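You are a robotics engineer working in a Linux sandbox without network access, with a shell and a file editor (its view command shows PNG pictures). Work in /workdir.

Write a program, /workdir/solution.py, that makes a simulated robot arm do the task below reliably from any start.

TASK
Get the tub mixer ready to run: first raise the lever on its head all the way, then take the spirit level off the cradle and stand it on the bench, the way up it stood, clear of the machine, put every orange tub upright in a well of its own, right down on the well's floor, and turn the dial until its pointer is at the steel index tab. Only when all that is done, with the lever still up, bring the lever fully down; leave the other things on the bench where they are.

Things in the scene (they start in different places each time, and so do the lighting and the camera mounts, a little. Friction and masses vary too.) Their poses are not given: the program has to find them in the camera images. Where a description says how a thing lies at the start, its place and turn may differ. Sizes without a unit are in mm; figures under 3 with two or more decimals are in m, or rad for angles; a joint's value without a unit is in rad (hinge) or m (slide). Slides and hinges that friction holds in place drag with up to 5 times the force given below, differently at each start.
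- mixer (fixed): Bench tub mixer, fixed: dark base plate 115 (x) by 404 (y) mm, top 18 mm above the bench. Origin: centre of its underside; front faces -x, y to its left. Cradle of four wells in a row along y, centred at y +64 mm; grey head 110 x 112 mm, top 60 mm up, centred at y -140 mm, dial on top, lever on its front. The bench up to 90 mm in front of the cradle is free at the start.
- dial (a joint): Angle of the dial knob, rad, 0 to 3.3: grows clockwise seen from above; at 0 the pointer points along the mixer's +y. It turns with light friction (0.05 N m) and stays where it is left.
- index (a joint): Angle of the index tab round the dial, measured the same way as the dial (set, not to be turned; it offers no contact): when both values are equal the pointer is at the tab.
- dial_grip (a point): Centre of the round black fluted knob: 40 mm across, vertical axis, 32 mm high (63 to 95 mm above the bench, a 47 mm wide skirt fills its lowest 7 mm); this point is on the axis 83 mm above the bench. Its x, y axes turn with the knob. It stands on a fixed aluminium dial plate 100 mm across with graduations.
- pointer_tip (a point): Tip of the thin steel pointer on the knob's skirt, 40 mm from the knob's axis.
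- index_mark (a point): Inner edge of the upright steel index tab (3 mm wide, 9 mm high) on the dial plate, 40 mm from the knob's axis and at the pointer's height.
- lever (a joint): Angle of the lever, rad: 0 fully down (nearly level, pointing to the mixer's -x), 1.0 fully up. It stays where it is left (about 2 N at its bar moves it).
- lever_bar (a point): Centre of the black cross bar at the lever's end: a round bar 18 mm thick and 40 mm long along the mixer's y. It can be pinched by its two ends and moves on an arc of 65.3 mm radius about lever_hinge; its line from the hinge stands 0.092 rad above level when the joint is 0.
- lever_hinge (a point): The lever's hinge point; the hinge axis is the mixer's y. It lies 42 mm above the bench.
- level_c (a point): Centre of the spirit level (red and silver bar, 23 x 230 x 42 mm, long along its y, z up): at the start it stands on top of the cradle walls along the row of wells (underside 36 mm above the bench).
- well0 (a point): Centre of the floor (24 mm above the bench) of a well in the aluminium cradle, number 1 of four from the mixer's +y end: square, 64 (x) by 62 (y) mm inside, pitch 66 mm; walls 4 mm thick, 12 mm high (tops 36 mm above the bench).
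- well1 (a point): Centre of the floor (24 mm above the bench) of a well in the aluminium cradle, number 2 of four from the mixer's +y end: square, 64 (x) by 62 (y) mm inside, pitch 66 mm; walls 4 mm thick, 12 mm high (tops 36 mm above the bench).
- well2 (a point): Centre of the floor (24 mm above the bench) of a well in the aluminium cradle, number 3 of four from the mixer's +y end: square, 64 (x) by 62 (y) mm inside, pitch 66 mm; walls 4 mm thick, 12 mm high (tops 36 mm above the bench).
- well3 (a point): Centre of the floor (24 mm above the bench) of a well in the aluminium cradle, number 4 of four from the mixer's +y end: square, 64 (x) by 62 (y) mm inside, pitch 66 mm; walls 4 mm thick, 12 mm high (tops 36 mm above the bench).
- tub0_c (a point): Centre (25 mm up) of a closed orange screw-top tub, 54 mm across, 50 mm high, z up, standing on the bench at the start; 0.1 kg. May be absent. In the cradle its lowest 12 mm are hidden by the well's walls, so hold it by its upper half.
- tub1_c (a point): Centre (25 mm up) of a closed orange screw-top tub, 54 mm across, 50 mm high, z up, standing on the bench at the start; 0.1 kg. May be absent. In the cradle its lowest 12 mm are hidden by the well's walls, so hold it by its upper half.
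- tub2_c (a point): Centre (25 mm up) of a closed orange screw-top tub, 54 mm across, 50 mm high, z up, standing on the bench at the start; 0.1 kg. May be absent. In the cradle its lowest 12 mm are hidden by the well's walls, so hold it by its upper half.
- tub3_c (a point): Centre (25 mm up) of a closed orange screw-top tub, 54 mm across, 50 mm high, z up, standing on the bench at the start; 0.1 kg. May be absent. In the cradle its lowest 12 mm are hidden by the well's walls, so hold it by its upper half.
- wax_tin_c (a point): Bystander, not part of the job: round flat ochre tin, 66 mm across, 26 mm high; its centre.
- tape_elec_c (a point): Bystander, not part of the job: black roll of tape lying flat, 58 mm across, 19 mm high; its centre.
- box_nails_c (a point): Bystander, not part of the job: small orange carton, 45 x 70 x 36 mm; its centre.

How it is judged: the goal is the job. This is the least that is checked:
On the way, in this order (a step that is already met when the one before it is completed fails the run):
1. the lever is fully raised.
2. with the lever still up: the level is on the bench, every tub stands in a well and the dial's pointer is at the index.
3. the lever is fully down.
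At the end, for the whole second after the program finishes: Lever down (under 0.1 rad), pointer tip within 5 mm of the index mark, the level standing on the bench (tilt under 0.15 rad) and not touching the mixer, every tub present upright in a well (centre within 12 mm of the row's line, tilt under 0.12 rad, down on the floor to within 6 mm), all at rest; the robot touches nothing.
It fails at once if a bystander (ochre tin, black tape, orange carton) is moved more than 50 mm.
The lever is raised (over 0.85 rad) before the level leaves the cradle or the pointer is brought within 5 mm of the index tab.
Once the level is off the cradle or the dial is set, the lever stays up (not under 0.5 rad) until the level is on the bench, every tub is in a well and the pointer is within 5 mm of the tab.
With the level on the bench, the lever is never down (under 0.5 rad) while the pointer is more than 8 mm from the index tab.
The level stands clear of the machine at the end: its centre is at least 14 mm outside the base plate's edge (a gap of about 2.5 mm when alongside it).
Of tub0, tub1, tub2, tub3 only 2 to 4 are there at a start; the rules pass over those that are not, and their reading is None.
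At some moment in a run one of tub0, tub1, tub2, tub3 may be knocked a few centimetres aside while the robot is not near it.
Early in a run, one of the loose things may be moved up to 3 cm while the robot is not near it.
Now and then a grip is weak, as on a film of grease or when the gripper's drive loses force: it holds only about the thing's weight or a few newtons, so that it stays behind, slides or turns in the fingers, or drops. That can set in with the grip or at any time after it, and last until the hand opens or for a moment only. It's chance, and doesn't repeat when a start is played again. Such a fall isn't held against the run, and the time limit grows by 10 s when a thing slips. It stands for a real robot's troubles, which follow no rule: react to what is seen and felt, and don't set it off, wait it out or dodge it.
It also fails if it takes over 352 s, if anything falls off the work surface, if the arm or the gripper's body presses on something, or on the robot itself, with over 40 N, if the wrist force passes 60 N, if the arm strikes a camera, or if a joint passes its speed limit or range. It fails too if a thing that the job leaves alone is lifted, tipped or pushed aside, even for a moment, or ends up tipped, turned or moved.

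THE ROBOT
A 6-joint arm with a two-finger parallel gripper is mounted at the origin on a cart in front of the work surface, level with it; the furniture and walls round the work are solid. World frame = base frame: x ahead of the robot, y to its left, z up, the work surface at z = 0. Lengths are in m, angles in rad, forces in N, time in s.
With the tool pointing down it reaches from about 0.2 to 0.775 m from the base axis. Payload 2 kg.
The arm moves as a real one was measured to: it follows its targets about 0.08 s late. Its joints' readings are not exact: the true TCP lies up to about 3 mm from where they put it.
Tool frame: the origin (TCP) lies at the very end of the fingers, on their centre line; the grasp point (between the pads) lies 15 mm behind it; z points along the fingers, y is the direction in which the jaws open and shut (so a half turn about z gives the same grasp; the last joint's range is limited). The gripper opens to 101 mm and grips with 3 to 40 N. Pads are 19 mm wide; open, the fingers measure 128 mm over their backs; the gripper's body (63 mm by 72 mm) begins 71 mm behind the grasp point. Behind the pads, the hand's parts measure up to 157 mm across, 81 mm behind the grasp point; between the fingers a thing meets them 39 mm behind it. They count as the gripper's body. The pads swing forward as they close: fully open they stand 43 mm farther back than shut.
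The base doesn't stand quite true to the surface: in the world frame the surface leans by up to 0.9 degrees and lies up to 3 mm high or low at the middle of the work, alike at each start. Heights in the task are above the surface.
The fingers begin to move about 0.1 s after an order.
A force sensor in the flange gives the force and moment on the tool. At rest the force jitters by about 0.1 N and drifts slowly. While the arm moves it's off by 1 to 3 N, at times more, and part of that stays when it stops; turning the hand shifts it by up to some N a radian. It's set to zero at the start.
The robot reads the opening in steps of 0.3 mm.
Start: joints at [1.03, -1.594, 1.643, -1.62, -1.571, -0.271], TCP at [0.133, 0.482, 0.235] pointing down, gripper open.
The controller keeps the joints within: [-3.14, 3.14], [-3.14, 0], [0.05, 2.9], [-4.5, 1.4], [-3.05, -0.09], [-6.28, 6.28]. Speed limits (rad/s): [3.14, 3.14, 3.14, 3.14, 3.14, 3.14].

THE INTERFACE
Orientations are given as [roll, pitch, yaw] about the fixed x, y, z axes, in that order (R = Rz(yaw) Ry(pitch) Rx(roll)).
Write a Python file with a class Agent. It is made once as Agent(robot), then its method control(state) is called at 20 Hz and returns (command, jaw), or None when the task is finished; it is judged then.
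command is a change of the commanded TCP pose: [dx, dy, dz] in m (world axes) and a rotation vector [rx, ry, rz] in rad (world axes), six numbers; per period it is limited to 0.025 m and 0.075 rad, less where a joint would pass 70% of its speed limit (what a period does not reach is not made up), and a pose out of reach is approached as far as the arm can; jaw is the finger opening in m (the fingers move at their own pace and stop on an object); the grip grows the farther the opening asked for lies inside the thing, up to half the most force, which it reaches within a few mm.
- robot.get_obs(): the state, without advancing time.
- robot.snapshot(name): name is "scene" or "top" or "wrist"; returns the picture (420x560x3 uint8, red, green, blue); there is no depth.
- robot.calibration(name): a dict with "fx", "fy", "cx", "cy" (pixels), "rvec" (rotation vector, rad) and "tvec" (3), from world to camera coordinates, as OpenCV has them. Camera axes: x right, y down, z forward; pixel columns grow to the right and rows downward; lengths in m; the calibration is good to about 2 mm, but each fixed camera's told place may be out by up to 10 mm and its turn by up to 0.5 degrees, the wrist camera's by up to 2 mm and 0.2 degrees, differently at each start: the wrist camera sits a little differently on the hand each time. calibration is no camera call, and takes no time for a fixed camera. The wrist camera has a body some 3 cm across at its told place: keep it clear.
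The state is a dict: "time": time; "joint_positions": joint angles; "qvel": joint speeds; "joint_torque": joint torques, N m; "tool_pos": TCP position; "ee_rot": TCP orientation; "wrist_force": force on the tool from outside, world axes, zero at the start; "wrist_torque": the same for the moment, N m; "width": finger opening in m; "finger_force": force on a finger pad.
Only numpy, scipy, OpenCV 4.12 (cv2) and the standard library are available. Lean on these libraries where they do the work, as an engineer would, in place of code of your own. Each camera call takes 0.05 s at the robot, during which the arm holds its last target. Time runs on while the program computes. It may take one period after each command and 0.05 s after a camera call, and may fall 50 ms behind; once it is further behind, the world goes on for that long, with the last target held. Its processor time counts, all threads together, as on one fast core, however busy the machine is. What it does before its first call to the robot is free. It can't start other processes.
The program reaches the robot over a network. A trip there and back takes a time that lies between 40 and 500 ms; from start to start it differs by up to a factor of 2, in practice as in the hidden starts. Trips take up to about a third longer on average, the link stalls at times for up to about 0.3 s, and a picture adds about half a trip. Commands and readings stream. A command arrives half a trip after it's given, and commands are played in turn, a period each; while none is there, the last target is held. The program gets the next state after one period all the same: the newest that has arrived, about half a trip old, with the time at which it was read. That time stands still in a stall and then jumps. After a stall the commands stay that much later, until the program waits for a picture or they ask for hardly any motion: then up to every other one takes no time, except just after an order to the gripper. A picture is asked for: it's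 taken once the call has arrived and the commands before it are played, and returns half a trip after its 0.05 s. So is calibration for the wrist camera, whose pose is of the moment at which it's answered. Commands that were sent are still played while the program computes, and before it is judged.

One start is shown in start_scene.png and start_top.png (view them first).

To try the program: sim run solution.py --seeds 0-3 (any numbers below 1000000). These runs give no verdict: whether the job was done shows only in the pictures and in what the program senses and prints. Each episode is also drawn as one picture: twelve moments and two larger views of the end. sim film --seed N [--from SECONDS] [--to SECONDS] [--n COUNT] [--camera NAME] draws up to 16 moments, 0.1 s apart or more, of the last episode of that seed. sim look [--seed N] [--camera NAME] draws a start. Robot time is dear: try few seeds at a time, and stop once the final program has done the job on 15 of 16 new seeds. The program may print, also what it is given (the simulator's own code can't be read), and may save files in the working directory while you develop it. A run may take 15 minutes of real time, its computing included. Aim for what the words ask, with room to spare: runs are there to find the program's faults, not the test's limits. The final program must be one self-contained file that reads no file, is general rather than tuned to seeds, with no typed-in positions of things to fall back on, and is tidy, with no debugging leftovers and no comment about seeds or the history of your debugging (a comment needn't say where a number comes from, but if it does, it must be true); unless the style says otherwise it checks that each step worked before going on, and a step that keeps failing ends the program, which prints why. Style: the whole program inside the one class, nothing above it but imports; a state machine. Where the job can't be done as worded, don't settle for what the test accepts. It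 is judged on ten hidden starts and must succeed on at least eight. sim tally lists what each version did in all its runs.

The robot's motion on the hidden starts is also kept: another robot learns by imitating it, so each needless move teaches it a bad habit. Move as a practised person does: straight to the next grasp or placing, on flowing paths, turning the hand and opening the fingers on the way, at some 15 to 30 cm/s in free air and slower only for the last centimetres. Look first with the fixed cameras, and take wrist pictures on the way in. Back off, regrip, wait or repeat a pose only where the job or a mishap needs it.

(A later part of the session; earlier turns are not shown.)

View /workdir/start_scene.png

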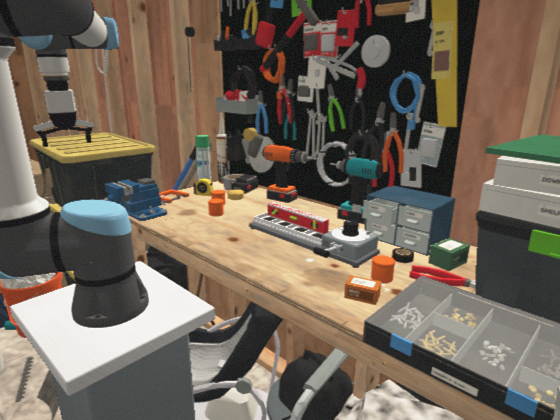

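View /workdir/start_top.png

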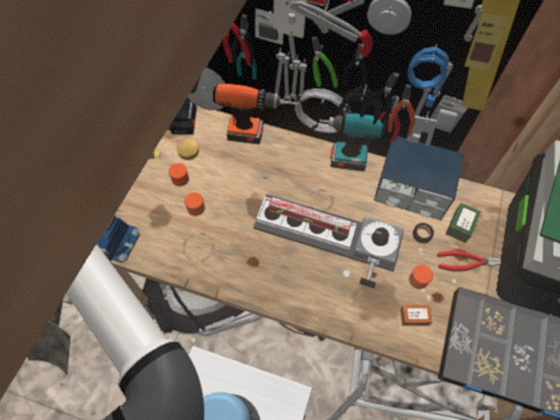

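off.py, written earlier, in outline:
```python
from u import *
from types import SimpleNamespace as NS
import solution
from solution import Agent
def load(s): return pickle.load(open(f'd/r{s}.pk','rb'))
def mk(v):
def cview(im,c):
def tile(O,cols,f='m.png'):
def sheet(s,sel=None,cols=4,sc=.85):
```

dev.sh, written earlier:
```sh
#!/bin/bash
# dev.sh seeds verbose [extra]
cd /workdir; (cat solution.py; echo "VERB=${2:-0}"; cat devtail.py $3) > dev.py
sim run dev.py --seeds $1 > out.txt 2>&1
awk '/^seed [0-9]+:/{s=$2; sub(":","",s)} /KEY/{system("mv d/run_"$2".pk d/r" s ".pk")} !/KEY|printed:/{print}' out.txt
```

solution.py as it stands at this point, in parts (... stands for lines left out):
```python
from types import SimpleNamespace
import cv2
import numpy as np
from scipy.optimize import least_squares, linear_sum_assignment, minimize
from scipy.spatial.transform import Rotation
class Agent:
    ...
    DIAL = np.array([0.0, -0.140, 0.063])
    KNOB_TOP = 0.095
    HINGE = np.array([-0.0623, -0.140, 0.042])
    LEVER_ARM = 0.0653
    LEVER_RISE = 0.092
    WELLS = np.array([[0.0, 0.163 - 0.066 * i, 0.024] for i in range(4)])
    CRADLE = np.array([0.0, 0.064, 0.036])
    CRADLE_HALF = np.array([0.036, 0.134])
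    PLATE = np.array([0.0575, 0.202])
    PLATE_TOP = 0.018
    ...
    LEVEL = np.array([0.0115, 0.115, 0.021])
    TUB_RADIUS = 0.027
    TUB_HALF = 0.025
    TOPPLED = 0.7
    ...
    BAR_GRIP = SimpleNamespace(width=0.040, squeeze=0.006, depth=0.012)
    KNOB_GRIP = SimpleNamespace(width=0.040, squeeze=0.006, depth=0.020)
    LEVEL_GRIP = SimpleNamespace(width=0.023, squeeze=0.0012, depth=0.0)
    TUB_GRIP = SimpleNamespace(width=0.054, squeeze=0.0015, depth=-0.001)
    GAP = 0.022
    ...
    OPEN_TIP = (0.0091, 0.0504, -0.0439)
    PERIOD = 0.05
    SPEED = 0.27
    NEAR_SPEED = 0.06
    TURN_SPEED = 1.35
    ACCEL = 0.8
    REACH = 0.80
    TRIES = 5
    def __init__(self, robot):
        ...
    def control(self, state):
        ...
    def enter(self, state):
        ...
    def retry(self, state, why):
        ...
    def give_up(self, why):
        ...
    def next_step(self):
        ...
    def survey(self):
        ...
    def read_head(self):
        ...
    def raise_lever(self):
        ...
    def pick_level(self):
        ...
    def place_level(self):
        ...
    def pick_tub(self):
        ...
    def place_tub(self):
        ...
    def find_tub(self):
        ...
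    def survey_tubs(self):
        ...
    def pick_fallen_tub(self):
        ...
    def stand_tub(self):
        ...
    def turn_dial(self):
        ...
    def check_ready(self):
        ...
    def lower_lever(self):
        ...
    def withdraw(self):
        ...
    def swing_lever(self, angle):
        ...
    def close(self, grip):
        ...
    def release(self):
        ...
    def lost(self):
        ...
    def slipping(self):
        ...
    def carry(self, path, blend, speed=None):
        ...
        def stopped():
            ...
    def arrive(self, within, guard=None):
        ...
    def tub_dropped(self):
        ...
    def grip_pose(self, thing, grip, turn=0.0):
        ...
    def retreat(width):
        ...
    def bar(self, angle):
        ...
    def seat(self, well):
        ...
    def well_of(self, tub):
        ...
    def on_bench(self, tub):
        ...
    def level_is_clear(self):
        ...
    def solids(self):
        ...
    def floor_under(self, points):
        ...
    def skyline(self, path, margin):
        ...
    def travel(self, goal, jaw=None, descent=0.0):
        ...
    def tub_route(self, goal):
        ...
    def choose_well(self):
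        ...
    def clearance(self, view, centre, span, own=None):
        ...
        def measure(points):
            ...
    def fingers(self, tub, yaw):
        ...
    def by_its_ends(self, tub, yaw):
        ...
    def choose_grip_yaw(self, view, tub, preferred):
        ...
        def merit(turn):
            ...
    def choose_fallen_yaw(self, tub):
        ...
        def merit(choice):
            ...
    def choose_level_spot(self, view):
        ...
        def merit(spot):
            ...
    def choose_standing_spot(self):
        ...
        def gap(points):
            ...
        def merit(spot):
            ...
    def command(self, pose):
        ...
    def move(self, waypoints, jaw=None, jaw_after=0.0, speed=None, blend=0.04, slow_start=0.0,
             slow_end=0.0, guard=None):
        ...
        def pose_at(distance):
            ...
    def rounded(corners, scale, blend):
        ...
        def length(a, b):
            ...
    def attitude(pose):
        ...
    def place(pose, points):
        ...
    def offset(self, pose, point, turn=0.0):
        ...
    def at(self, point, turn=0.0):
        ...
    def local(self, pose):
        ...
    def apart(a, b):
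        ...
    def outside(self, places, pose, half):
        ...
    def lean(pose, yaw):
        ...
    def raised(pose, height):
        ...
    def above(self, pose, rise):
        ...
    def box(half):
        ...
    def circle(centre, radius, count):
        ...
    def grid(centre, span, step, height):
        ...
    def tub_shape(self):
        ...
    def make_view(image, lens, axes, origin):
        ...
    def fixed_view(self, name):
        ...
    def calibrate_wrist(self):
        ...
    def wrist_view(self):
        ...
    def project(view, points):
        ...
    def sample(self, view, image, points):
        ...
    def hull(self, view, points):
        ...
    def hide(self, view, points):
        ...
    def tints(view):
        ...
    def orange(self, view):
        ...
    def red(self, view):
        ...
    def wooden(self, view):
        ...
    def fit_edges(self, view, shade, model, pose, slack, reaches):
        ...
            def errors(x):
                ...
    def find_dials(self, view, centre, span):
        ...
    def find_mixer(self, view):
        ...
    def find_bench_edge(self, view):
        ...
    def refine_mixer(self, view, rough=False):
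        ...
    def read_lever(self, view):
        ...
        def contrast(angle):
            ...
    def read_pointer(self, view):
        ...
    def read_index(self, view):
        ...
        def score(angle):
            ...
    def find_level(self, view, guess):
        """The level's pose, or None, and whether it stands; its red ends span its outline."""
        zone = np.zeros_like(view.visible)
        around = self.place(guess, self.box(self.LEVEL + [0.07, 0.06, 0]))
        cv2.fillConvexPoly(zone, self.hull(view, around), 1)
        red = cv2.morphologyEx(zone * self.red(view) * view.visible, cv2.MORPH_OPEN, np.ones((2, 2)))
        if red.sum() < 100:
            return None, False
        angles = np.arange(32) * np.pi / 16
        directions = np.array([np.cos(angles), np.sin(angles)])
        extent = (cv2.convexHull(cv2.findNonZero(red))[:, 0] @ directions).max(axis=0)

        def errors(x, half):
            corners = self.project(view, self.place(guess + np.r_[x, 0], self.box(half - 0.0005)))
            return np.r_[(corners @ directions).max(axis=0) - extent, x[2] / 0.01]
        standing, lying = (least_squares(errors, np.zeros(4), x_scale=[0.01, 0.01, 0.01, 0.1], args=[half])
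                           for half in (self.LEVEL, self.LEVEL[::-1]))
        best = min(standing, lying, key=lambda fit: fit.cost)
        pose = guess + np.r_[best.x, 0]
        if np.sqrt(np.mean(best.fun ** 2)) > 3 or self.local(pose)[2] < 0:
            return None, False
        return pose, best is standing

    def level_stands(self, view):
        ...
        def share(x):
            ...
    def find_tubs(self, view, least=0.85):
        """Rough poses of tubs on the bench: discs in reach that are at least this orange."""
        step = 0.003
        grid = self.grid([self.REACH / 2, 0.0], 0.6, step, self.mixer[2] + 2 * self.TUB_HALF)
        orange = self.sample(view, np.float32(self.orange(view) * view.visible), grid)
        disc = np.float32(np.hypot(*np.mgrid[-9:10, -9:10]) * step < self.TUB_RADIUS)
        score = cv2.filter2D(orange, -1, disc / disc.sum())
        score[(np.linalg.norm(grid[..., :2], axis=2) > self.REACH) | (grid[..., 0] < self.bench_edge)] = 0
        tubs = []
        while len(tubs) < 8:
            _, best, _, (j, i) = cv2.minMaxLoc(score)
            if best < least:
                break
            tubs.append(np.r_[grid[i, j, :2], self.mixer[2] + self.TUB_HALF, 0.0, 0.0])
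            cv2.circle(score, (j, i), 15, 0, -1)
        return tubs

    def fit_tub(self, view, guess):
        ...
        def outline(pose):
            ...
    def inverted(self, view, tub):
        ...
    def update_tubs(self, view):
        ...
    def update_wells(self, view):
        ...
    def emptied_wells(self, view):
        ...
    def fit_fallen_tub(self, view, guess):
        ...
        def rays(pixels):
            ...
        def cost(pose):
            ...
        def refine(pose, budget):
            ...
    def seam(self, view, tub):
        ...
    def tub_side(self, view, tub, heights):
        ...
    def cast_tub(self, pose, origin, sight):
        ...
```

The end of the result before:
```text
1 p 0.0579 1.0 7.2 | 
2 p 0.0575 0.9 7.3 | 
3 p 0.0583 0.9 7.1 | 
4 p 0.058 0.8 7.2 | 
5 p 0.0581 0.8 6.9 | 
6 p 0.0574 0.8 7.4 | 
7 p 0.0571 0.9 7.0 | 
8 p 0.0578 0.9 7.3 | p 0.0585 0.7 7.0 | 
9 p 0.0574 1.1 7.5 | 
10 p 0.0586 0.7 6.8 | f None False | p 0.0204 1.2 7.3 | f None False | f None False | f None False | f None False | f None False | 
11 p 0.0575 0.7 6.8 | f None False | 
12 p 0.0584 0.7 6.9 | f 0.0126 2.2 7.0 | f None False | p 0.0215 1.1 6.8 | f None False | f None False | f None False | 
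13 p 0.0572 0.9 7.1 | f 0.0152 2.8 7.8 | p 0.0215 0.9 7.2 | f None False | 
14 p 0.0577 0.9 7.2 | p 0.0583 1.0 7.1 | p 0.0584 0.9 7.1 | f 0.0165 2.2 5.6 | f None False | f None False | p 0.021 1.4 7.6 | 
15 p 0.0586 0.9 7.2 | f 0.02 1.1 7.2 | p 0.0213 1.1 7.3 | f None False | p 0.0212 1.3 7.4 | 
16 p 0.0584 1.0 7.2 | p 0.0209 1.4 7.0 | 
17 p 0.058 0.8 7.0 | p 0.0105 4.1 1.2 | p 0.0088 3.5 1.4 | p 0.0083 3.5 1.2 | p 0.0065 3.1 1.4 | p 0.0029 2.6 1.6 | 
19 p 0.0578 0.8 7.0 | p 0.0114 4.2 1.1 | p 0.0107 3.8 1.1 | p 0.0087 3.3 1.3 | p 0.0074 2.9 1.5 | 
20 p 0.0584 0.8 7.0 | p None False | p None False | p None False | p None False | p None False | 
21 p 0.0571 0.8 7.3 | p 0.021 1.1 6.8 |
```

```bash
cd /workdir; sed -i 's/np.mean(best.fun \*\* 2)) > 3 or/np.mean(best.fun ** 2)) > 2.5 or/' solution.py; sed -n 1,620p solution.py | cut -c1-130 | head -420
```

```bash
cd /workdir; ./dev.sh 100-105 0 | grep -v drawn; cat > pl.py <<'E'
from off import *
import sys
s=int(sys.argv[1]); L=load(s)['log']
t=np.array([o['time'] for _,o,_,_ in L]); P=np.array([o['tool_pos'] for _,o,_,_ in L]); Y=np.unwrap([o['ee_rot'][2] for _,o,_,_ in L]); W=np.array([o['width'] for _,o,_,_ in L])
k=np.r_[True,np.diff(t)>0]; t,P,Y,W=t[k],P[k],Y[k],W[k]; v=np.r_[0,np.linalg.norm(np.diff(P,axis=0),axis=1)/np.diff(t)]
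im=np.full((1300,1900,3),255,np.uint8)
def pl(x,y,c): cv2.polylines(im,[np.int32(np.c_[x,y])],False,c,1,cv2.LINE_AA)
X=t/t[-1]*1880+10
pl(X,250-v*700,(0,0,200)); pl(X,500-P[:,2]*1000,(200,0,0)); pl(X,620-Y*40,(0,140,0)); pl(X,700-W*700,(0,0,0))
for i in range(0,int(t[-1]),5): cv2.putText(im,str(i),(int(i/t[-1]*1880+10),270),0,.5,(0,0,0))
pl(500-P[:,1]*1000,1400-P[:,0]*1000,(0,0,0)); pl(1450-P[:,1]*1000,1250-P[:,2]*2000,(200,0,0))
cv2.imwrite('m.png',im); print('still share',np.sum(np.diff(t)*((v[1:]<.005)&(abs(np.diff(Y)/np.diff(t))<.05)))/t[-1])
E
python3 pl.py 100
```

View /workdir/m.png

```text
from types import SimpleNamespace

import cv2
import numpy as np
from scipy.optimize import least_squares, linear_sum_assignment, minimize
from scipy.spatial.transform import Rotation


class Agent:
    """Gets the tub mixer ready: lever up, level off, tubs in, dial set, lever down.

    A state machine. Each state is a generator that yields one command per
    period and returns the name of the next state.

    A pose is [x, y, z, yaw, tilt], turned by Rz(yaw) Ry(tilt); with no tilt
    the hand points down, its camera on the side of its yaw.
    """

    # The mixer, in its own frame.
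    DIAL = np.array([0.0, -0.140, 0.063])
    KNOB_TOP = 0.095
    HINGE = np.array([-0.0623, -0.140, 0.042])
    LEVER_ARM = 0.0653
    LEVER_RISE = 0.092
    WELLS = np.array([[0.0, 0.163 - 0.066 * i, 0.024] for i in range(4)])
    CRADLE = np.array([0.0, 0.064, 0.036])
    CRADLE_HALF = np.array([0.036, 0.134])
    PLATE = np.array([0.0575, 0.202])
    PLATE_TOP = 0.018

    # Loose things; their origin is their centre.
    LEVEL = np.array([0.0115, 0.115, 0.021])
    TUB_RADIUS = 0.027
    TUB_HALF = 0.025
    TOPPLED = 0.7

    # Grips: the thing's width, how far inside it the jaws are ordered, and how far
    # the fingertips reach past its origin. What is set down is held lightly, so
    # that it slides in the fingers if it meets something early.
    BAR_GRIP = SimpleNamespace(width=0.040, squeeze=0.006, depth=0.012)
    KNOB_GRIP = SimpleNamespace(width=0.040, squeeze=0.006, depth=0.020)
    LEVEL_GRIP = SimpleNamespace(width=0.023, squeeze=0.0012, depth=0.0)
    TUB_GRIP = SimpleNamespace(width=0.054, squeeze=0.0015, depth=-0.001)
    GAP = 0.022

    # A fully open finger's inner corner on the camera's side, in the tool frame.
    OPEN_TIP = (0.0091, 0.0504, -0.0439)

    PERIOD = 0.05
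    SPEED = 0.27
    NEAR_SPEED = 0.06
    TURN_SPEED = 1.35
    ACCEL = 0.8
    REACH = 0.80
    TRIES = 5

    def __init__(self, robot):
        self.robot = robot
        self.obs = None
        self.pose = None            # the commanded pose of the hand
        self.home = None
        self.jaw = 0.101
        self.grip = None            # the grip in use
        self.grip_force = 0.0
        self.last_held = None       # where the hand last felt its load
        self.lens = None
        self.mount = None
        self.top = None
        self.bench_edge = None
        self.mixer = None
        self.lever = self.dial = self.index = None
        self.level = None
        self.level_spot = None
        self.level_done = False
        self.tub_count = 0
        self.tubs = []              # poses of the waiting tubs, the one in hand first
        self.filled = set()         # wells with a tub seated
        self.failures = {}
        self.enter("survey")

    # ------------------------------------------------------------ state machine

    def control(self, state):
        self.obs = state
        while self.state != "done":
            try:
                return next(self.action)
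            except StopIteration as finished:
                self.enter(finished.value)
        return None

    def enter(self, state):
        self.state = state
        self.action = None if state == "done" else getattr(self, state)()

    def retry(self, state, why):
        """The state that repairs a failure, unless this one keeps coming back."""
        self.failures[why] = self.failures.get(why, 0) + 1
        if self.failures[why] >= self.TRIES:
            return self.give_up(why)
        print(f"{why}; trying again")
        return state

    def give_up(self, why):
        print(f"Stopped, job not done: {why}")
        return "withdraw"

    def next_step(self):
        """The first part of the preparation that is still to do."""
        if self.lever < 0.92:
            return "raise_lever"
        if not self.level_done:
            return "pick_level"
        if len(self.filled) < self.tub_count:
            return "pick_tub" if self.tubs else "survey_tubs"
        if abs(self.index - self.dial) > 0.06:
            return "turn_dial"
        return "check_ready"

    # ------------------------------------------------------------------- states

    def survey(self):
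        """Find the mixer and the tubs from above, and calibrate the wrist camera."""
        if self.pose is None:
            self.pose = self.home = np.r_[self.obs["tool_pos"], self.obs["ee_rot"][2], 0.0]
            self.calibrate_wrist()
        yield self.command(self.pose)
        self.top = self.fixed_view("top")
        self.mixer = self.find_mixer(self.top)
        if self.mixer is None:
            return self.retry("survey", "the mixer is not in the top picture")
        self.bench_edge = self.find_bench_edge(self.top)
        self.tub_count = len(self.find_tubs(self.top))
        if not 2 <= self.tub_count <= len(self.WELLS):
            return self.retry("survey", "the top picture does not show 2 to 4 tubs")
        return "read_head"

    def read_head(self):
        """On the way to the lever, measure the mixer, its dial and its lever."""
        yield from self.move([self.at([-0.030, -0.130, 0.140])], jaw=self.BAR_GRIP.width + self.GAP)
        view = yield from self.wrist_view()
        rough = self.mixer.copy()
        centre, _ = self.find_dials(view, self.at(self.DIAL)[:2], 0.09)[0]
        self.mixer[:2] += centre - self.at(self.DIAL)[:2]
        measured = self.refine_mixer(view, rough=True)
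        self.top.origin = self.top.origin + self.mixer[:3] - rough[:3]
        if not measured:
            return self.retry("read_head", "the mixer is not clear in the wrist picture")
        self.tubs = self.find_tubs(self.top)
        self.lever = self.read_lever(view)
        self.dial = self.read_pointer(view)
        self.index = None if self.dial is None else self.read_index(view)
        if self.index is None:
            return self.retry("read_head", "the dial cannot be read")
        return self.next_step()

    def raise_lever(self):
        yield from self.swing_lever(1.02)
        step = self.next_step()
        return self.retry(step, "the lever is not fully up") if step == "raise_lever" else step

    def pick_level(self):
        """Look at the level, and grip it unless it already stands clear."""
        guess = self.at(self.CRADLE + [0, 0, self.LEVEL[2]]) if self.level is None else self.level
        rise = 0.120 + 0.04 * self.failures.get("the level cannot be made out", 0)
        look = self.offset(guess, [-0.018, -0.020, rise], 0.25)
        yield from self.travel(look, jaw=self.LEVEL_GRIP.width + self.GAP)
        view = yield from self.wrist_view()
        level, stands = self.find_level(view, guess)
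        if level is None:
            return self.retry("pick_level", "the level cannot be made out")
        if not stands:
            return self.give_up("the level has fallen on its side, and this hand cannot stand it up")
        self.level = level
        if self.level_is_clear():
            self.level_done = True
            return self.next_step()
        self.hide(view, self.place(level, self.box(self.LEVEL + 0.003)))
        self.refine_mixer(view)
        self.level_spot = self.choose_level_spot(view)

        grip = self.grip_pose(level, self.LEVEL_GRIP, np.pi / 2)
        on_cradle = self.local(level)[2] > self.CRADLE[2]
        yield from self.move([self.above(grip, 0.055), grip], slow_end=0.02,
                             jaw=self.jaw if on_cradle else self.LEVEL_GRIP.width + self.GAP / 2)
        if not (yield from self.close(self.LEVEL_GRIP)):
            yield from self.release()
            return self.retry("pick_level", "the grip on the level failed")
        return "place_level"

    def place_level(self):
        goal = self.grip_pose(self.level_spot, self.LEVEL_GRIP, np.pi / 2)
        path = [self.above(self.pose, 0.032), self.above(goal, 0.020), self.above(goal, 0.0005)]
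        start, end = self.local(self.pose)[0], self.local(goal)[0]
        if start > -0.04:
            past_wall = path[0] + (path[1] - path[0]) * (start + 0.05) / (start - end)
            path.insert(1, self.raised(past_wall, path[0][2] - 0.004))
        held = yield from self.carry(path, blend=0.014)
        yield from self.release()
        if not held:
            self.level = np.r_[self.last_held[:2], self.level[2:]]
            return self.retry("pick_level", "the level slipped")
        self.level = self.level_spot
        self.level_done = self.level_stands((yield from self.wrist_view()))
        if not self.level_done:
            return self.retry("pick_level", "the level is not standing where it was put")
        return self.next_step()

    def pick_tub(self):
        """Take the nearest tub, leaving those beside the head until last."""
        self.tubs.sort(key=lambda t: self.apart(t, self.pose) + (self.local(t)[1] < self.WELLS[-1][1]))
        guess = self.tubs[0]
        yaw = self.choose_grip_yaw(self.top, guess, self.mixer[3] + np.pi / 2)
        look = np.r_[guess[:2], guess[2] + 0.105, yaw, 0.0]
        yield from self.travel(look, jaw=self.TUB_GRIP.width + self.GAP)
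        view = yield from self.wrist_view()
        if not self.update_tubs(view):
            return self.retry("find_tub", "a tub is not standing where expected")

        tub = self.tubs[0]
        grip = self.grip_pose(np.r_[tub[:3], self.choose_grip_yaw(view, tub, yaw), 0], self.TUB_GRIP)
        yield from self.move([self.above(grip, 0.045), grip], slow_end=0.02)
        if not (yield from self.close(self.TUB_GRIP)):
            yield from self.release()
            return self.retry("pick_tub", "the grip on a tub failed")
        return "place_tub"

    def place_tub(self):
        self.tubs.pop(0)
        well = self.choose_well()
        seat = self.seat(well)
        goal = self.grip_pose(self.above(seat, 0.0005), self.grip, np.pi / 2)
        held = yield from self.carry(self.tub_route(goal), blend=0.03)
        yield from self.release()
        if not held:
            return self.tub_dropped()
        if self.well_of(self.fit_tub((yield from self.wrist_view()), seat)) != well:
            self.tubs.insert(0, seat)
            return self.retry("find_tub", "a tub is not down in its well")
        self.filled.add(well)
        return self.next_step()

    def find_tub(self):
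        """Look from higher up for the first waiting tub, however it lies."""
        guess = self.tubs.pop(0)
        look = np.r_[guess[:2], self.mixer[2] + 0.19, self.pose[3], 0.0]
        yield from self.travel(look, jaw=self.TUB_GRIP.width + self.GAP)
        view = yield from self.wrist_view()
        self.update_wells(view)
        level, stands = self.find_level(view, self.level)
        if stands:
            self.level = level
            self.level_done = self.level_is_clear()
        if len(self.filled) + len(self.tubs) >= self.tub_count:
            return self.next_step()
        tub = self.fit_fallen_tub(view, guess)
        if tub is None:
            return self.retry("survey_tubs", "a tub is missing")
        self.tubs.insert(0, tub)
        if tub[4] < 0.15 and self.on_bench(tub):
            tub[3:] = 0
            return "pick_tub"
        return "pick_fallen_tub"

    def survey_tubs(self):
        """With the arm out of its way, look for the missing tubs with the top camera."""
        yield from self.travel(self.home)
        view = self.fixed_view("top")
        view.origin = self.top.origin
        self.top = view
        self.tubs = [t for t in self.find_tubs(view, least=0.75)
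                     if all(self.apart(t, self.seat(i)) > 0.03 for i in self.filled)]
        if not self.tubs:
            return self.give_up("a tub is nowhere to be seen")
        return "find_tub"

    def pick_fallen_tub(self):
        """Grip a tub that leans or lies, after a closer look from the side it is taken."""
        yaw = self.choose_fallen_yaw(self.tubs[0])
        look = np.r_[self.tubs[0][:2], self.tubs[0][2] + 0.105, yaw, 0.0]
        yield from self.travel(look, jaw=self.TUB_GRIP.width + self.GAP)
        view = yield from self.wrist_view()
        guess = self.tubs.pop(0)
        tub = self.fit_fallen_tub(view, guess)
        self.tubs.insert(0, guess if tub is None else tub)
        if tub is None:
            return self.retry("find_tub", "a fallen tub cannot be made out")

        yaw = self.choose_fallen_yaw(tub)
        toppled = tub[4] > self.TOPPLED
        room = tub[2] - self.floor_under(self.fingers(tub, yaw)) - 0.005
        grip = SimpleNamespace(
            width=2 * self.TUB_HALF if self.by_its_ends(tub, yaw) else self.TUB_GRIP.width,
            squeeze=0.002, depth=min(0.008 if toppled else self.TUB_GRIP.depth, room))
        hand = np.r_[tub[:3], yaw, 0.0 if toppled else self.lean(tub, yaw)]
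        entry = np.r_[self.place(hand, [0, 0, 0.055]), hand[3:]]
        yield from self.move([entry, self.grip_pose(hand, grip)], blend=0.02, slow_end=0.04)
        if not (yield from self.close(grip)):
            yield from self.release()
            return self.retry("find_tub", "the grip on a fallen tub failed")
        return "stand_tub" if toppled else "place_tub"

    def stand_tub(self):
        """Carry a toppled tub to free bench and tilt the hand until the tub stands.

        One that is upside down, or had to be taken by its ends, is left lying there
        and taken again.
        """
        tub = self.tubs.pop(0)
        tilt = 0.0 if self.by_its_ends(tub, self.pose[3]) else -min(tub[4], 1.1)
        lid_yaw = np.pi / 2 + (0.0 if tilt else tub[3] - self.pose[3])
        spot = self.choose_standing_spot()
        hand = np.r_[spot[:2], self.mixer[2] + (0.039 if tilt else 0.033), np.pi / 2, tilt]
        goal = self.grip_pose(hand, self.grip)
        height = max(self.skyline([self.pose, goal], 0.05) + 0.04, self.pose[2] + 0.04)
        path = [self.raised(self.pose, height), self.raised(goal, height), goal]
        held = yield from self.carry(path, blend=0.03, speed=0.18)
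        yield from self.release()
        if not held:
            return self.tub_dropped()
        yield from self.move([self.above(goal, 0.06), np.r_[spot[:2], spot[2] + 0.105, np.pi / 2, 0]],
                             speed=0.18, slow_start=0.015)
        if tub[4] + tilt > 1.0:
            self.tubs.insert(0, np.r_[spot[:3], lid_yaw, np.pi / 2])
            return self.retry("pick_fallen_tub", "a tub needs a second turn")
        self.tubs.insert(0, spot)
        return self.retry("pick_tub", "a tub had toppled")

    def turn_dial(self):
        """Take the knob so that the turn ends with the hand square to the lever."""
        knob = self.at([*self.DIAL[:2], self.KNOB_TOP], self.index - self.dial)
        grip = self.grip_pose(knob, self.KNOB_GRIP)
        yield from self.travel(grip, jaw=self.KNOB_GRIP.width + self.GAP, descent=0.045)
        if (yield from self.close(self.KNOB_GRIP)):
            yield from self.move([np.r_[grip[:3], self.mixer[3], 0.0]])
        yield from self.release()
        return "check_ready"

    def check_ready(self):
        """Between knob and lever, see that the dial is set and the tubs are in."""
        look = self.at([-0.040, self.DIAL[1], 0.100])
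        jaw = self.BAR_GRIP.width + self.GAP
        if self.apart(self.pose, look) < 0.05 and abs(self.pose[3] - look[3]) < 0.1:
            yield from self.move([look], jaw=jaw, slow_start=0.01)
        else:
            yield from self.travel(look, jaw=jaw, descent=0.03)
        view = yield from self.wrist_view()
        self.refine_mixer(view)
        dial = self.read_pointer(view)
        if dial is None:
            return self.retry("check_ready", "the dial cannot be read")
        self.dial = dial
        self.lever = self.read_lever(view)
        step = self.next_step()
        if step != "check_ready":
            return self.retry(step, "the dial or the lever is not as it should be")
        for well in self.emptied_wells(self.fixed_view("scene")):
            self.filled.remove(well)
            self.tubs.append(self.seat(well))
        if len(self.filled) < self.tub_count:
            return self.retry("find_tub", "a tub is no longer seen in its well")
        return "lower_lever"

    def lower_lever(self):
        yield from self.swing_lever(-0.02)
        if self.lever > 0.07:
            return self.retry("lower_lever", "the lever is not fully down")
        return "withdraw"

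    def withdraw(self):
        yield from self.move([self.above(self.pose, 0.06)], slow_start=0.01)
        return "done"

    # ------------------------------------------------------------------- skills

    def swing_lever(self, angle):
        """Pinch the bar by its ends, take it round to the angle, let go and read it."""
        arc = [self.grip_pose(self.bar(a), self.BAR_GRIP) for a in np.linspace(self.lever, angle, 12)]
        approach = [self.above(arc[0], 0.04)] if self.pose[2] - arc[0][2] > 0.06 else []
        yield from self.move(approach + arc[:1], slow_end=0.015)
        if (yield from self.close(self.BAR_GRIP)):
            yield from self.move(arc[1:], speed=0.1, slow_end=0.01, guard=self.lost)
        yield from self.release()
        self.lever = self.read_lever((yield from self.wrist_view()))

    def close(self, grip):
        """Close the fingers; true if they hold something of the right width firmly."""
        opening = self.jaw
        self.grip, self.jaw = grip, grip.width - grip.squeeze
        widths = {}
        for _ in range(60):
            yield self.command(self.pose)
            if self.obs["width"] < opening - 0.004:
                widths[self.obs["time"]] = self.obs["width"]
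            recent = list(widths.values())[-5:]
            stopped = len(recent) == 5 and recent[0] - recent[-1] < 0.0005
            self.grip_force = self.obs["finger_force"]
            firm = self.grip_force > 5 and abs(self.obs["width"] - grip.width) < 0.004
            if stopped or (firm and self.obs["width"] < grip.width + 0.001):
                return firm
        return False

    def release(self):
        self.jaw = self.grip.width + self.GAP
        for _ in range(5):
            yield self.command(self.pose)

    def lost(self):
        if self.obs["finger_force"] < 0.3:
            return True
        self.last_held = self.obs["tool_pos"]
        return False

    def slipping(self):
        self.grip_force = max(self.grip_force, self.obs["finger_force"])
        return self.lost() or self.obs["finger_force"] < 0.45 * self.grip_force

    def carry(self, path, blend, speed=None):
        """Take the held thing along the path and down to its last pose; false if it is lost.
```

```text
seed 100: ran (63.35 s, 0.62 s of it while the program computed)
  peaks (forces smoothed over 0.04 s; joint_speed as a share of its limit): {'wrist_N': 20.06, 'joint_speed': 0.43}
    the level slipped; trying again
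seed 101: ran (64.25 s, 0.88 s of it while the program computed)
  peaks (forces smoothed over 0.04 s; joint_speed as a share of its limit): {'wrist_N': 27.13, 'joint_speed': 0.43}
    a tub slipped; trying again
seed 102: ran (42.54 s, 0.32 s of it while the program computed)
  peaks (forces smoothed over 0.04 s; joint_speed as a share of its limit): {'wrist_N': 16.35, 'joint_speed': 0.43}
seed 103: ran (49.32 s, 0.31 s of it while the program computed)
  peaks (forces smoothed over 0.04 s; joint_speed as a share of its limit): {'wrist_N': 11.95, 'joint_speed': 0.43}
seed 104: ran (58.19 s, 0.27 s of it while the program computed)
  peaks (forces smoothed over 0.04 s; joint_speed as a share of its limit): {'wrist_N': 16.34, 'joint_speed': 0.43}
seed 105: ran (53.63 s, 0.27 s of it while the program computed)
  peaks (forces smoothed over 0.04 s; joint_speed as a share of its limit): {'wrist_N': 16.31, 'joint_speed': 0.43}
    the level slipped; trying again
6 run
still share 0.20156499175172155
```

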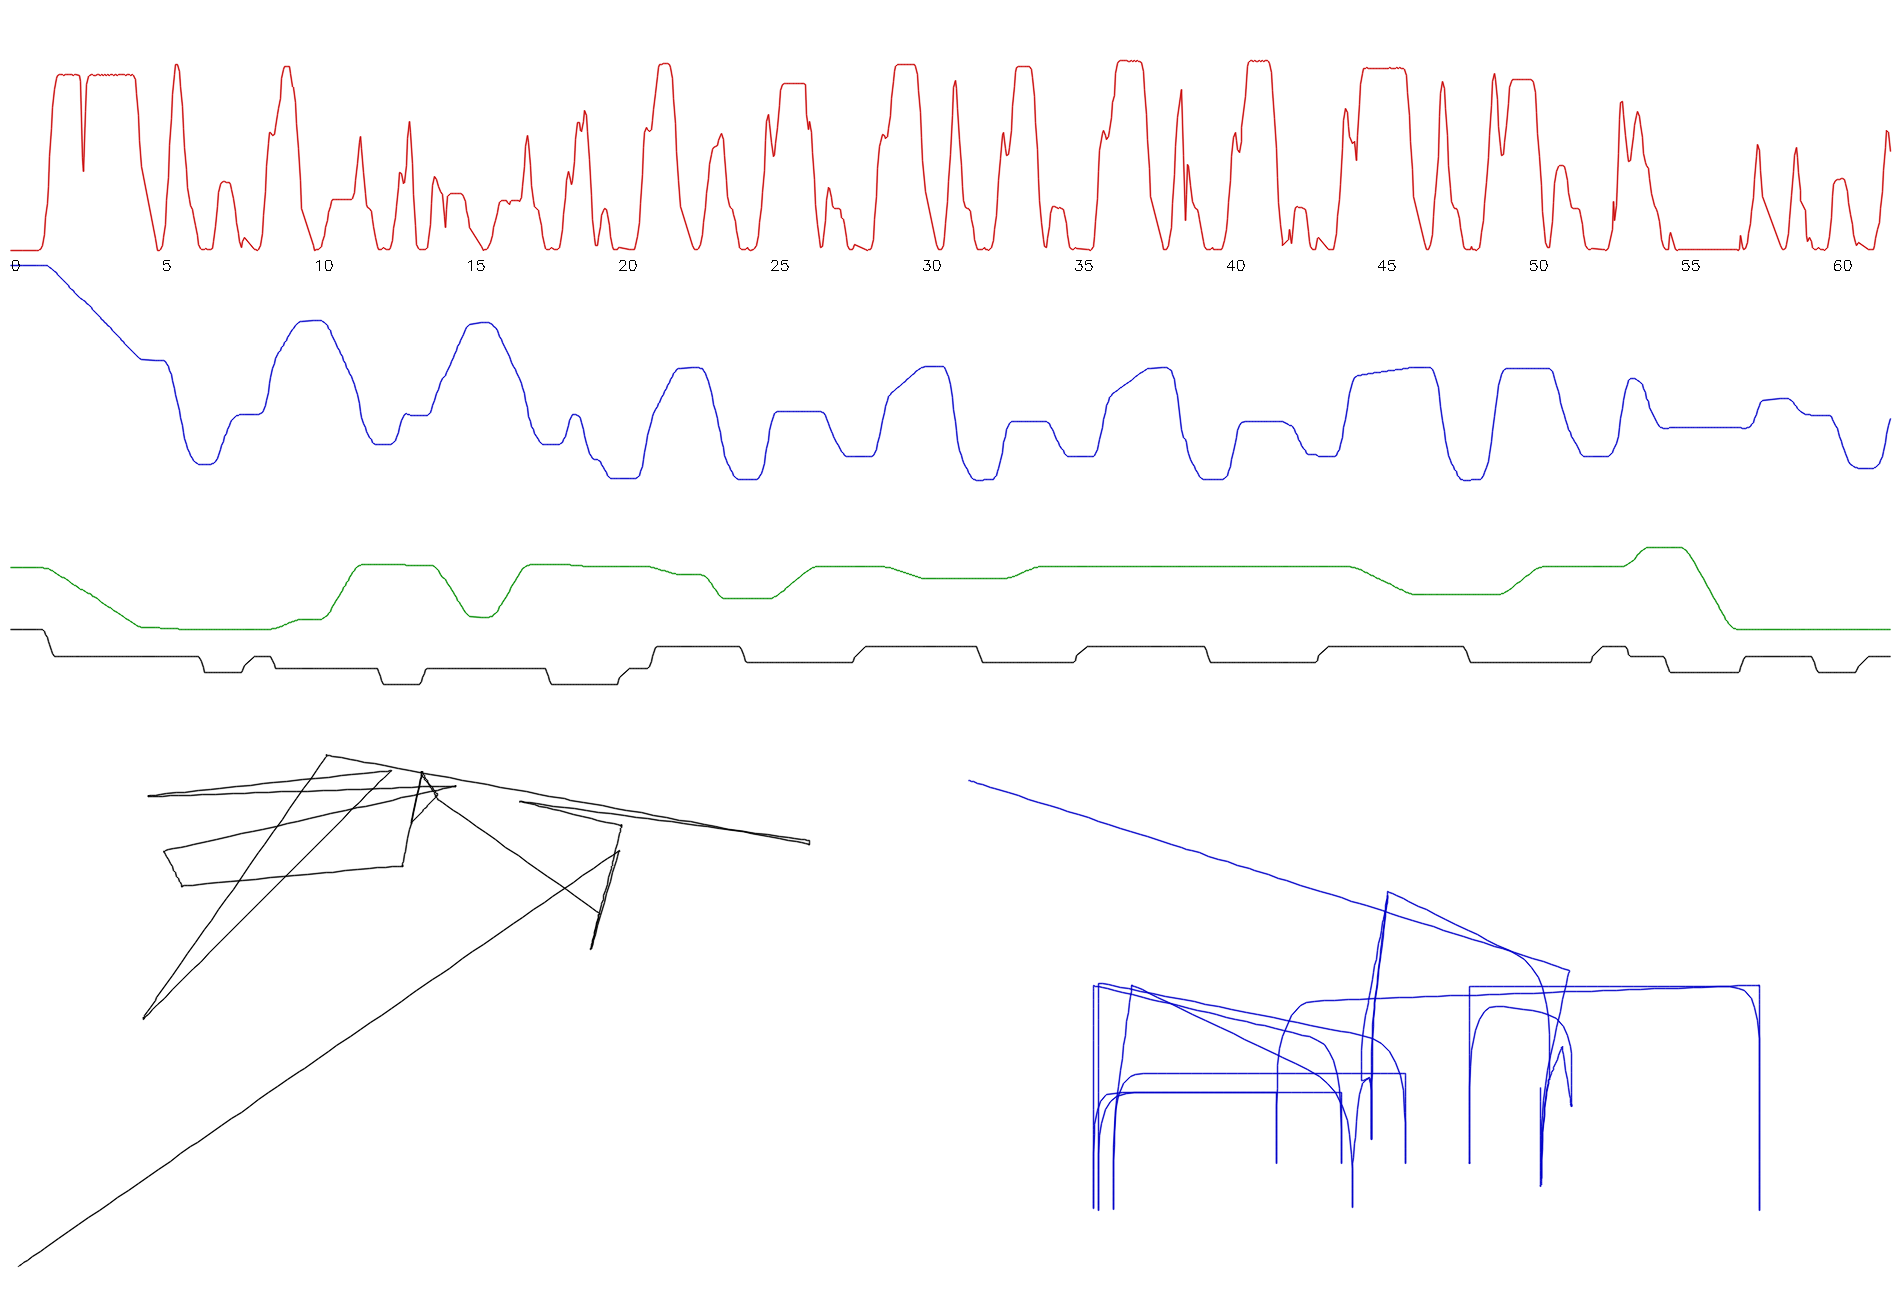

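```bash
cd /workdir; python3 -c "
from off import *
for s in [7,8,9,10,11,12,13,14,15,100,101,102,103,104,105]:
  L=load(s)['log']; i=0
  while i<len(L):
    if L[i][0] in('place_level','place_tub'):
      j=i
      while j<len(L) and L[j][0]==L[i][0]: j+=1
      S=[l[1] for l in L[i:j]]; F=np.array([o['wrist_force'][2] for o in S]); f=np.array([o['finger_force'] for o in S]); z=np.array([o['tool_pos'][2] for o in S])
      if L[i][0]=='place_level' or s>=100:
        print(s,L[i][0],'n',j-i,'Fz med %.1f max %.1f'%(np.median(F[8:-8]),F[8:].max()),'f',f[3:-6:4].round(0).astype(int))
      i=j
    else: i+=1
print([ (round(t,1),a) for t,a in load(101)['ev'] if a[0] in('>','  fit_fallen_tub')])
"
```

```text
7 place_level n 45 Fz med -2.6 max 1.8 f [13 13 13 13 13 13 13 13 13]
8 place_level n 30 Fz med -0.9 max 0.8 f [13 13 12  0  0  0]
8 place_level n 42 Fz med -2.4 max 4.8 f [13 13 13 13 13 13 13 13 13]
9 place_level n 43 Fz med -3.1 max -1.8 f [13 13 13 13 13 13 13 13 13]
10 place_level n 45 Fz med -3.0 max 0.3 f [13 13 13 13 13 13 13 13 13]
11 place_level n 42 Fz med -2.1 max 0.7 f [13 13 13 13 13 13 13 13 13]
12 place_level n 50 Fz med -2.2 max 0.8 f [13 13 13 13 13 13 13 13 13 13 13]
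13 place_level n 52 Fz med -2.2 max 0.2 f [13 13 13 13 13 13 13 13 13 13 13]
14 place_level n 23 Fz med -0.6 max 0.5 f [13 13  9  0]
14 place_level n 23 Fz med -1.6 max 0.6 f [13 13  8  0]
14 place_level n 48 Fz med -2.8 max 0.0 f [13 13 13 13 13 13 13 13 13 13]
15 place_level n 52 Fz med -2.2 max 1.2 f [13 13 13 13 13 13 13 13 13 13 13]
100 place_level n 24 Fz med -1.0 max 1.0 f [13 13 10  0]
100 place_level n 45 Fz med -2.4 max 0.8 f [13 13 13 13 13 13 13 13 13]
100 place_tub n 71 Fz med -0.8 max 9.2 f [13 13 13 13 13 13 13 13 13 13 13 13 13 13 13 13]
100 place_tub n 61 Fz med -0.3 max 6.5 f [13 13 13 13 13 13 13 13 13 13 13 13 13]
100 place_tub n 70 Fz med -0.9 max 21.4 f [13 13 13 13 13 13 13 13 13 13 13 13 13 13 13 15]
100 place_tub n 80 Fz med -0.5 max 5.2 f [13 13 13 13 13 13 13 13 13 13 13 13 13 13 13 13 13 13]
101 place_level n 47 Fz med -2.4 max -0.8 f [13 13 13 13 13 13 13 13 13 13]
101 place_tub n 33 Fz med -0.6 max 0.6 f [13  3  3  3  3  0]
101 place_tub n 64 Fz med -0.8 max 0.5 f [13 13 13 13 13 13 13 13 13 13 13 13 13 13]
101 place_tub n 62 Fz med -1.1 max 3.3 f [13 13 13 13 13 13 13 13 13 13 13 13 13 13]
101 place_tub n 59 Fz med -0.6 max 3.4 f [13 13 13 13 13 13 13 13 13 13 13 13 13]
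101 place_tub n 82 Fz med -0.5 max 27.6 f [13 13 13 13  7 13 13 13 13 13 13 13 13 13 13 13 13 13 15]
102 place_level n 52 Fz med -2.6 max 1.7 f [13 13 13 13 13 13 13 13 13 13 13]
102 place_tub n 61 Fz med -0.9 max 9.0 f [13 13 13 13 13 13 13 13 13 13 13 13 13]
102 place_tub n 85 Fz med -1.0 max 0.7 f [13 13 13 13 13 13 13 13 13 13 13 13 13 13 13 13 13 13 13]
103 place_level n 45 Fz med -2.8 max 0.2 f [13 13 13 13 13 13 13 13 13]
103 place_tub n 66 Fz med -1.0 max 6.9 f [13 13 13 13 13 13 13 13 13 13 13 13 13 13 13]
103 place_tub n 63 Fz med -1.4 max 6.4 f [13 13 13 13 13 13 13 13 13 13 13 13 13 13]
103 place_tub n 70 Fz med -1.5 max 2.2 f [13 13 13 13 13 13 13 13 13 13 13 13 13 13 13 13]
104 place_level n 47 Fz med -2.6 max -1.0 f [13 13 13 13 13 13 13 13 13 13]
104 place_tub n 65 Fz med -1.1 max 1.8 f [13 13 13 13 13 13 13 13 13 13 13 13 13 13]
104 place_tub n 62 Fz med -0.7 max 4.2 f [13 13 13 13 13 13 13 13 13 13 13 13 13 13]
104 place_tub n 66 Fz med -0.9 max 6.7 f [13 13 13 13 13 13 13 13 13 13 13 13 13 13 13]
104 place_tub n 80 Fz med -1.0 max 1.5 f [13 13 13 13 13 13 13 13 13 13 13 13 13 13 13 13 13 13]
105 place_level n 29 Fz med -0.6 max 1.5 f [13  8  7  5  0]
105 place_level n 46 Fz med -2.8 max 0.7 f [13 13 13 13 13 13 13 13 13 13]
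105 place_tub n 64 Fz med -0.9 max 0.7 f [12 13 13 13 13 13 13 13 13 13 13 13 13 13]
105 place_tub n 56 Fz med -1.1 max 1.8 f [13 13 13 13 13 13 13 13 13 13 13 13]
105 place_tub n 73 Fz med -0.9 max 0.4 f [13 13 13 13 13 13 13 13 13 13 13 13 13 13 13 13]
[(0, ('>', 'survey')), (0.5, ('>', 'read_head')), (4.7, ('>', 'raise_lever')), (8.3, ('>', 'pick_level')), (12.9, ('>', 'place_level')), (15.6, ('>', 'pick_tub')), (19.3, ('>', 'place_tub')), (21.0, ('>', 'find_tub')), (22.4, ('  fit_fallen_tub', array([0.6197, 0.3014, 0.027 , 0.    , 0.    ]))), (22.4, ('>', 'pick_tub')), (25.6, ('>', 'place_tub')), (29.3, ('>', 'pick_tub')), (33.4, ('>', 'place_tub')), (36.8, ('>', 'pick_tub')), (40.6, ('>', 'place_tub')), (44.0, ('>', 'pick_tub')), (49.0, ('>', 'place_tub')), (53.4, ('>', 'turn_dial')), (57.4, ('>', 'check_ready')), (58.6, ('>', 'lower_lever')), (62.0, ('>', 'withdraw')), (62.7, ('>', 'done'))]
```

```bash
cd /workdir; cat > t8.py <<'E'
from off import *
import inspect,textwrap,glob
src=textwrap.dedent(inspect.getsource(Agent.find_tubs)).replace("tubs.append(np.r_[grid[i, j, :2], self.mixer[2] + self.TUB_HALF, 0.0, 0.0])","tubs.append((round(best,2),grid[i,j,:2].round(2).tolist()))")
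exec(src)
for s in list(range(1,18))+[19,20,21]+list(range(100,106)):
    R=load(s); V=R['views']; A,_=mk(V[3]); _,w=mk(V[1]); A.bench_edge=Agent.find_bench_edge(A,w)
    sc=find_tubs(A,w,.3)
    f=np.array([[x,sd*y,0] for x in(-.01,.01) for y in(.031,.045) for sd in(-1,1)]); F=np.vstack([A.place(A.bar(a),f) for a in (0,.1)])
    g=min(A.apart(F,t).min()-.027 for t in A.tubs)
    fits=[round(a[2],2) for t,a in R['ev'] if a[0]=='  fit']
    print(s,[x[0] for x in sc if x[0]>=.85],[x for x in sc if x[0]<.85][:1],'gap %.0f'%(g*1e3),'dial %.2f idx %.2f'%(A.dial,A.index),'lever',[round(a[1],2) for t,a in R['ev'] if a[0]=='  read_lever'],'fit',fits[:3],sorted(fits[3:])[:3], [round(a[1]-A.index,3) for t,a in R['ev'] if a[0]=='  read_pointer'][1:])
E
python3 t8.py
```

```text
1 [0.97, 0.97, 0.96, 0.96] [(0.48, [0.76, 0.25])] gap 200 dial 0.58 idx 2.73 lever [0.0, 1.0, 1.0, 0.0] fit [0.9, 0.77, 1.0] [0.88, 0.89, 0.9] [-0.008]
2 [0.99, 0.98, 0.96, 0.95] [(0.4, [0.46, 0.54])] gap 106 dial 0.80 idx 2.47 lever [0.0, 1.0, 1.0, 0.0] fit [1.0, 0.79, 0.99] [0.16, 0.88, 0.9] [-0.004]
3 [0.98, 0.97, 0.96, 0.96] [(0.41, [0.77, 0.23])] gap 27 dial 0.75 idx 2.52 lever [0.0, 1.0, 1.0, 0.0] fit [1.0, 0.81, 1.0] [0.86, 0.88, 0.88] [-0.006]
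4 [0.97, 0.96, 0.96] [(0.61, [0.45, 0.59])] gap 182 dial 0.62 idx 2.64 lever [0.0, 1.0, 1.0, 0.0] fit [0.9, 0.77, 0.97] [0.87, 0.9, 0.91] [-0.006]
5 [0.97, 0.96, 0.95] [(0.43, [0.77, 0.23])] gap 285 dial 0.41 idx 2.65 lever [0.0, 1.0, 1.0, 0.87, 0.0] fit [1.0, 0.83, 0.99] [0.87, 0.9, 0.91] [-0.01]
6 [0.96, 0.96, 0.96] [(0.58, [0.45, 0.59])] gap 163 dial 0.28 idx 2.76 lever [0.0, 1.0, 1.0, 0.0] fit [1.0, 0.81, 0.98] [0.86, 0.87, 0.9] [-0.003]
7 [0.98, 0.97, 0.97, 0.96] [(0.4, [0.76, 0.24])] gap 16 dial 0.24 idx 2.77 lever [0.03, 0.98, 0.98, 0.0] fit [0.98, 0.8, 0.99] [0.92, 0.93, 0.94] [-0.005]
8 [0.98, 0.97, 0.96, 0.96] [(0.36, [0.77, 0.23])] gap 213 dial 0.86 idx 2.58 lever [0.06, 0.98, 0.99, 0.0] fit [1.0, 0.82, 0.99] [0.92, 0.92, 0.92] [-0.009]
9 [0.98, 0.97, 0.96] [(0.42, [0.45, 0.59])] gap 105 dial 0.34 idx 2.48 lever [0.03, 0.99, 0.99, 0.0] fit [1.0, 0.79, 0.99] [0.87, 0.88, 0.92] [-0.003]
10 [0.97, 0.97, 0.96, 0.96] [(0.41, [0.58, 0.3])] gap 73 dial 0.76 idx 2.64 lever [0.01, 0.98, 0.98, 0.98, 0.0] fit [0.98, 0.8, 0.99] [0.25, 0.36, 0.38] [-0.005, -0.011]
11 [0.98, 0.97, 0.96] [(0.61, [0.76, 0.24])] gap 106 dial 0.04 idx 2.00 lever [0.02, 0.96, 0.97, 0.0] fit [1.0, 0.82, 0.99] [0.89, 0.92, 0.94] [-0.019]
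12 [0.97, 0.96] [(0.4, [0.45, 0.55])] gap 232 dial 0.38 idx 2.13 lever [0.0, 0.96, 0.98, 0.0] fit [1.0, 0.78, 0.99] [0.35, 0.47, 0.75] [-0.007]
13 [0.98, 0.96, 0.96, 0.95] [(0.41, [0.55, 0.58])] gap 65 dial 0.60 idx 2.29 lever [0.03, 0.98, 0.98, 0.01] fit [1.0, 0.78, 0.99] [0.88, 0.9, 0.91] [-0.018]
14 [0.99, 0.98, 0.97, 0.97] [(0.48, [0.53, 0.6])] gap 94 dial 0.17 idx 2.00 lever [0.0, 1.0, 1.0, 0.0] fit [1.0, 0.75, 1.0] [0.89, 0.9, 0.94] [-0.008]
15 [0.97, 0.96, 0.96, 0.95] [(0.4, [0.53, 0.6])] gap 181 dial 0.42 idx 2.24 lever [0.05, 0.99, 0.98, 0.0] fit [0.98, 0.79, 0.99] [0.56, 0.9, 0.92] [-0.005]
16 [0.97, 0.97, 0.96, 0.96] [(0.54, [0.77, 0.23])] gap 135 dial 0.33 idx 1.85 lever [0.03, 0.99] fit [1.0, 0.78, 0.99] [] []
17 [0.96, 0.95, 0.95, 0.94] [(0.51, [0.76, 0.24])] gap 51 dial 0.59 idx 2.38 lever [0.0, 0.98] fit [1.0, 0.8, 0.99] [] []
19 [0.97, 0.95] [(0.4, [0.54, 0.59])] gap 117 dial 0.11 idx 2.70 lever [0.02, 0.98] fit [1.0, 0.8, 0.99] [] []
20 [0.98, 0.98, 0.97] [(0.47, [0.77, 0.23])] gap 265 dial 0.48 idx 2.03 lever [0.04, 1.0] fit [1.0, 0.74, 0.98] [] []
21 [0.98, 0.96, 0.96] [(0.4, [0.46, 0.6])] gap 130 dial 0.18 idx 2.80 lever [0.04, 0.98] fit [1.0, 0.78, 1.0] [] []
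100 [0.95, 0.94, 0.93, 0.93] [(0.49, [0.77, 0.22])] gap 174 dial 0.31 idx 2.36 lever [0.04, 0.98, 0.99, 0.0] fit [1.0, 0.82, 0.98] [0.9, 0.94, 0.95] [-0.014]
101 [0.97, 0.97, 0.97, 0.96] [(0.4, [0.76, 0.24])] gap 145 dial 0.42 idx 1.87 lever [0.02, 0.98, 0.97, 0.0] fit [0.98, 0.82, 0.99] [0.92, 0.94, 0.94] [-0.011]
102 [0.97, 0.96] [(0.38, [0.46, 0.56])] gap 184 dial 0.16 idx 1.86 lever [0.01, 0.99, 0.99, 0.0] fit [1.0, 0.73, 1.0] [0.89, 0.95, 0.95] [-0.01]
103 [0.99, 0.97, 0.96] [(0.43, [0.54, 0.59])] gap 54 dial 0.46 idx 2.89 lever [0.01, 0.99, 0.99, 0.0] fit [1.0, 0.71, 0.99] [0.86, 0.9, 0.91] [-0.001]
104 [0.97, 0.97, 0.96, 0.96] [(0.62, [0.76, 0.24])] gap 126 dial 0.23 idx 2.24 lever [0.01, 0.97, 0.96, 0.01] fit [0.98, 0.81, 0.99] [0.92, 0.94, 0.94] [-0.01]
105 [0.98, 0.97, 0.95] [(0.3, [0.54, 0.33])] gap 46 dial 0.50 idx 1.98 lever [0.03, 0.97, 0.97, 0.0] fit [0.77, 0.77, 0.99] [0.87, 0.9, 0.94] [-0.002]
```

```bash
cd /workdir; cat > t9.py <<'E'
from off import *
import sys
for s in map(int,sys.argv[1:]):
    R=load(s); A,_=mk(R['views'][3]); Rm=A.attitude(A.mixer).as_matrix()
    for name,sg in(('raise_lever',1),('lower_lever',-1)):
        S=[o for st,o,p,j in R['log'] if st==name]; k=[i for i,o in enumerate(S) if o['finger_force']>10]
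        if not k: continue
        F0=np.mean([o['wrist_force'] for o in S[k[0]-6:k[0]-2]],0); out=[]
        for o in S[k[0]:k[-1]+1][-13::2]:
            d=A.local(o['tool_pos'])+[0,0,.012+A.retreat(.04)]-A.HINGE; a=np.arctan2(d[2],-d[0]); f=(o['wrist_force']-F0)@Rm
            out.append('%.2f:%.0f'%(a-.092,-sg*(f[0]*np.sin(a)+f[2]*np.cos(a))))
        print(s,name,*out,'| read',[round(a[1],2) for t,a in R['ev'] if a[0]=='  read_lever'])
E
python3 t9.py 8 11 12 100 101 103 104 105
```

```text
8 raise_lever 0.45:9 0.60:9 0.75:8 0.88:9 0.96:9 1.00:8 1.00:8 | read [0.06, 0.98, 0.99, 0.0]
8 lower_lever 0.52:8 0.36:8 0.35:9 0.10:7 0.07:8 0.03:7 -0.01:7 | read [0.06, 0.98, 0.99, 0.0]
11 raise_lever 0.34:12 0.49:12 0.64:12 0.79:11 0.90:10 0.97:11 0.99:11 | read [0.02, 0.96, 0.97, 0.0]
11 lower_lever 0.63:10 0.49:10 0.32:9 0.17:10 0.07:10 0.01:9 -0.01:10 | read [0.02, 0.96, 0.97, 0.0]
12 raise_lever 0.33:13 0.46:12 0.61:14 0.77:13 0.89:13 0.96:13 0.99:13 | read [0.0, 0.96, 0.98, 0.0]
12 lower_lever 0.85:12 0.70:11 0.56:12 0.39:11 0.23:11 0.12:11 0.03:11 | read [0.0, 0.96, 0.98, 0.0]
100 raise_lever 0.41:11 0.56:11 0.71:10 0.82:10 0.94:10 0.98:9 1.00:9 | read [0.04, 0.98, 0.99, 0.0]
100 lower_lever 0.64:9 0.50:9 0.34:9 0.21:9 0.08:9 0.01:9 -0.01:9 | read [0.04, 0.98, 0.99, 0.0]
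101 raise_lever 0.39:12 0.51:12 0.65:12 0.80:11 0.91:11 0.97:11 0.99:11 | read [0.02, 0.98, 0.97, 0.0]
101 lower_lever 0.63:10 0.48:11 0.30:11 0.15:11 0.06:11 -0.00:10 -0.02:10 | read [0.02, 0.98, 0.97, 0.0]
103 raise_lever 0.22:8 0.37:8 0.52:8 0.67:8 0.81:8 0.93:8 0.99:8 | read [0.01, 0.99, 0.99, 0.0]
103 lower_lever 0.58:7 0.44:6 0.28:6 0.14:6 0.05:6 0.00:6 -0.01:8 | read [0.01, 0.99, 0.99, 0.0]
104 raise_lever 0.39:14 0.53:13 0.68:13 0.82:13 0.92:12 0.97:13 0.99:13 | read [0.01, 0.97, 0.96, 0.01]
104 lower_lever 0.77:12 0.63:11 0.47:13 0.34:11 0.17:11 0.06:12 0.00:11 | read [0.01, 0.97, 0.96, 0.01]
105 raise_lever 0.40:12 0.54:13 0.69:13 0.83:12 0.93:12 0.98:12 0.99:13 | read [0.03, 0.97, 0.97, 0.0]
105 lower_lever 0.62:12 0.46:13 0.32:13 0.16:12 0.06:12 0.01:12 -0.01:12 | read [0.03, 0.97, 0.97, 0.0]
```

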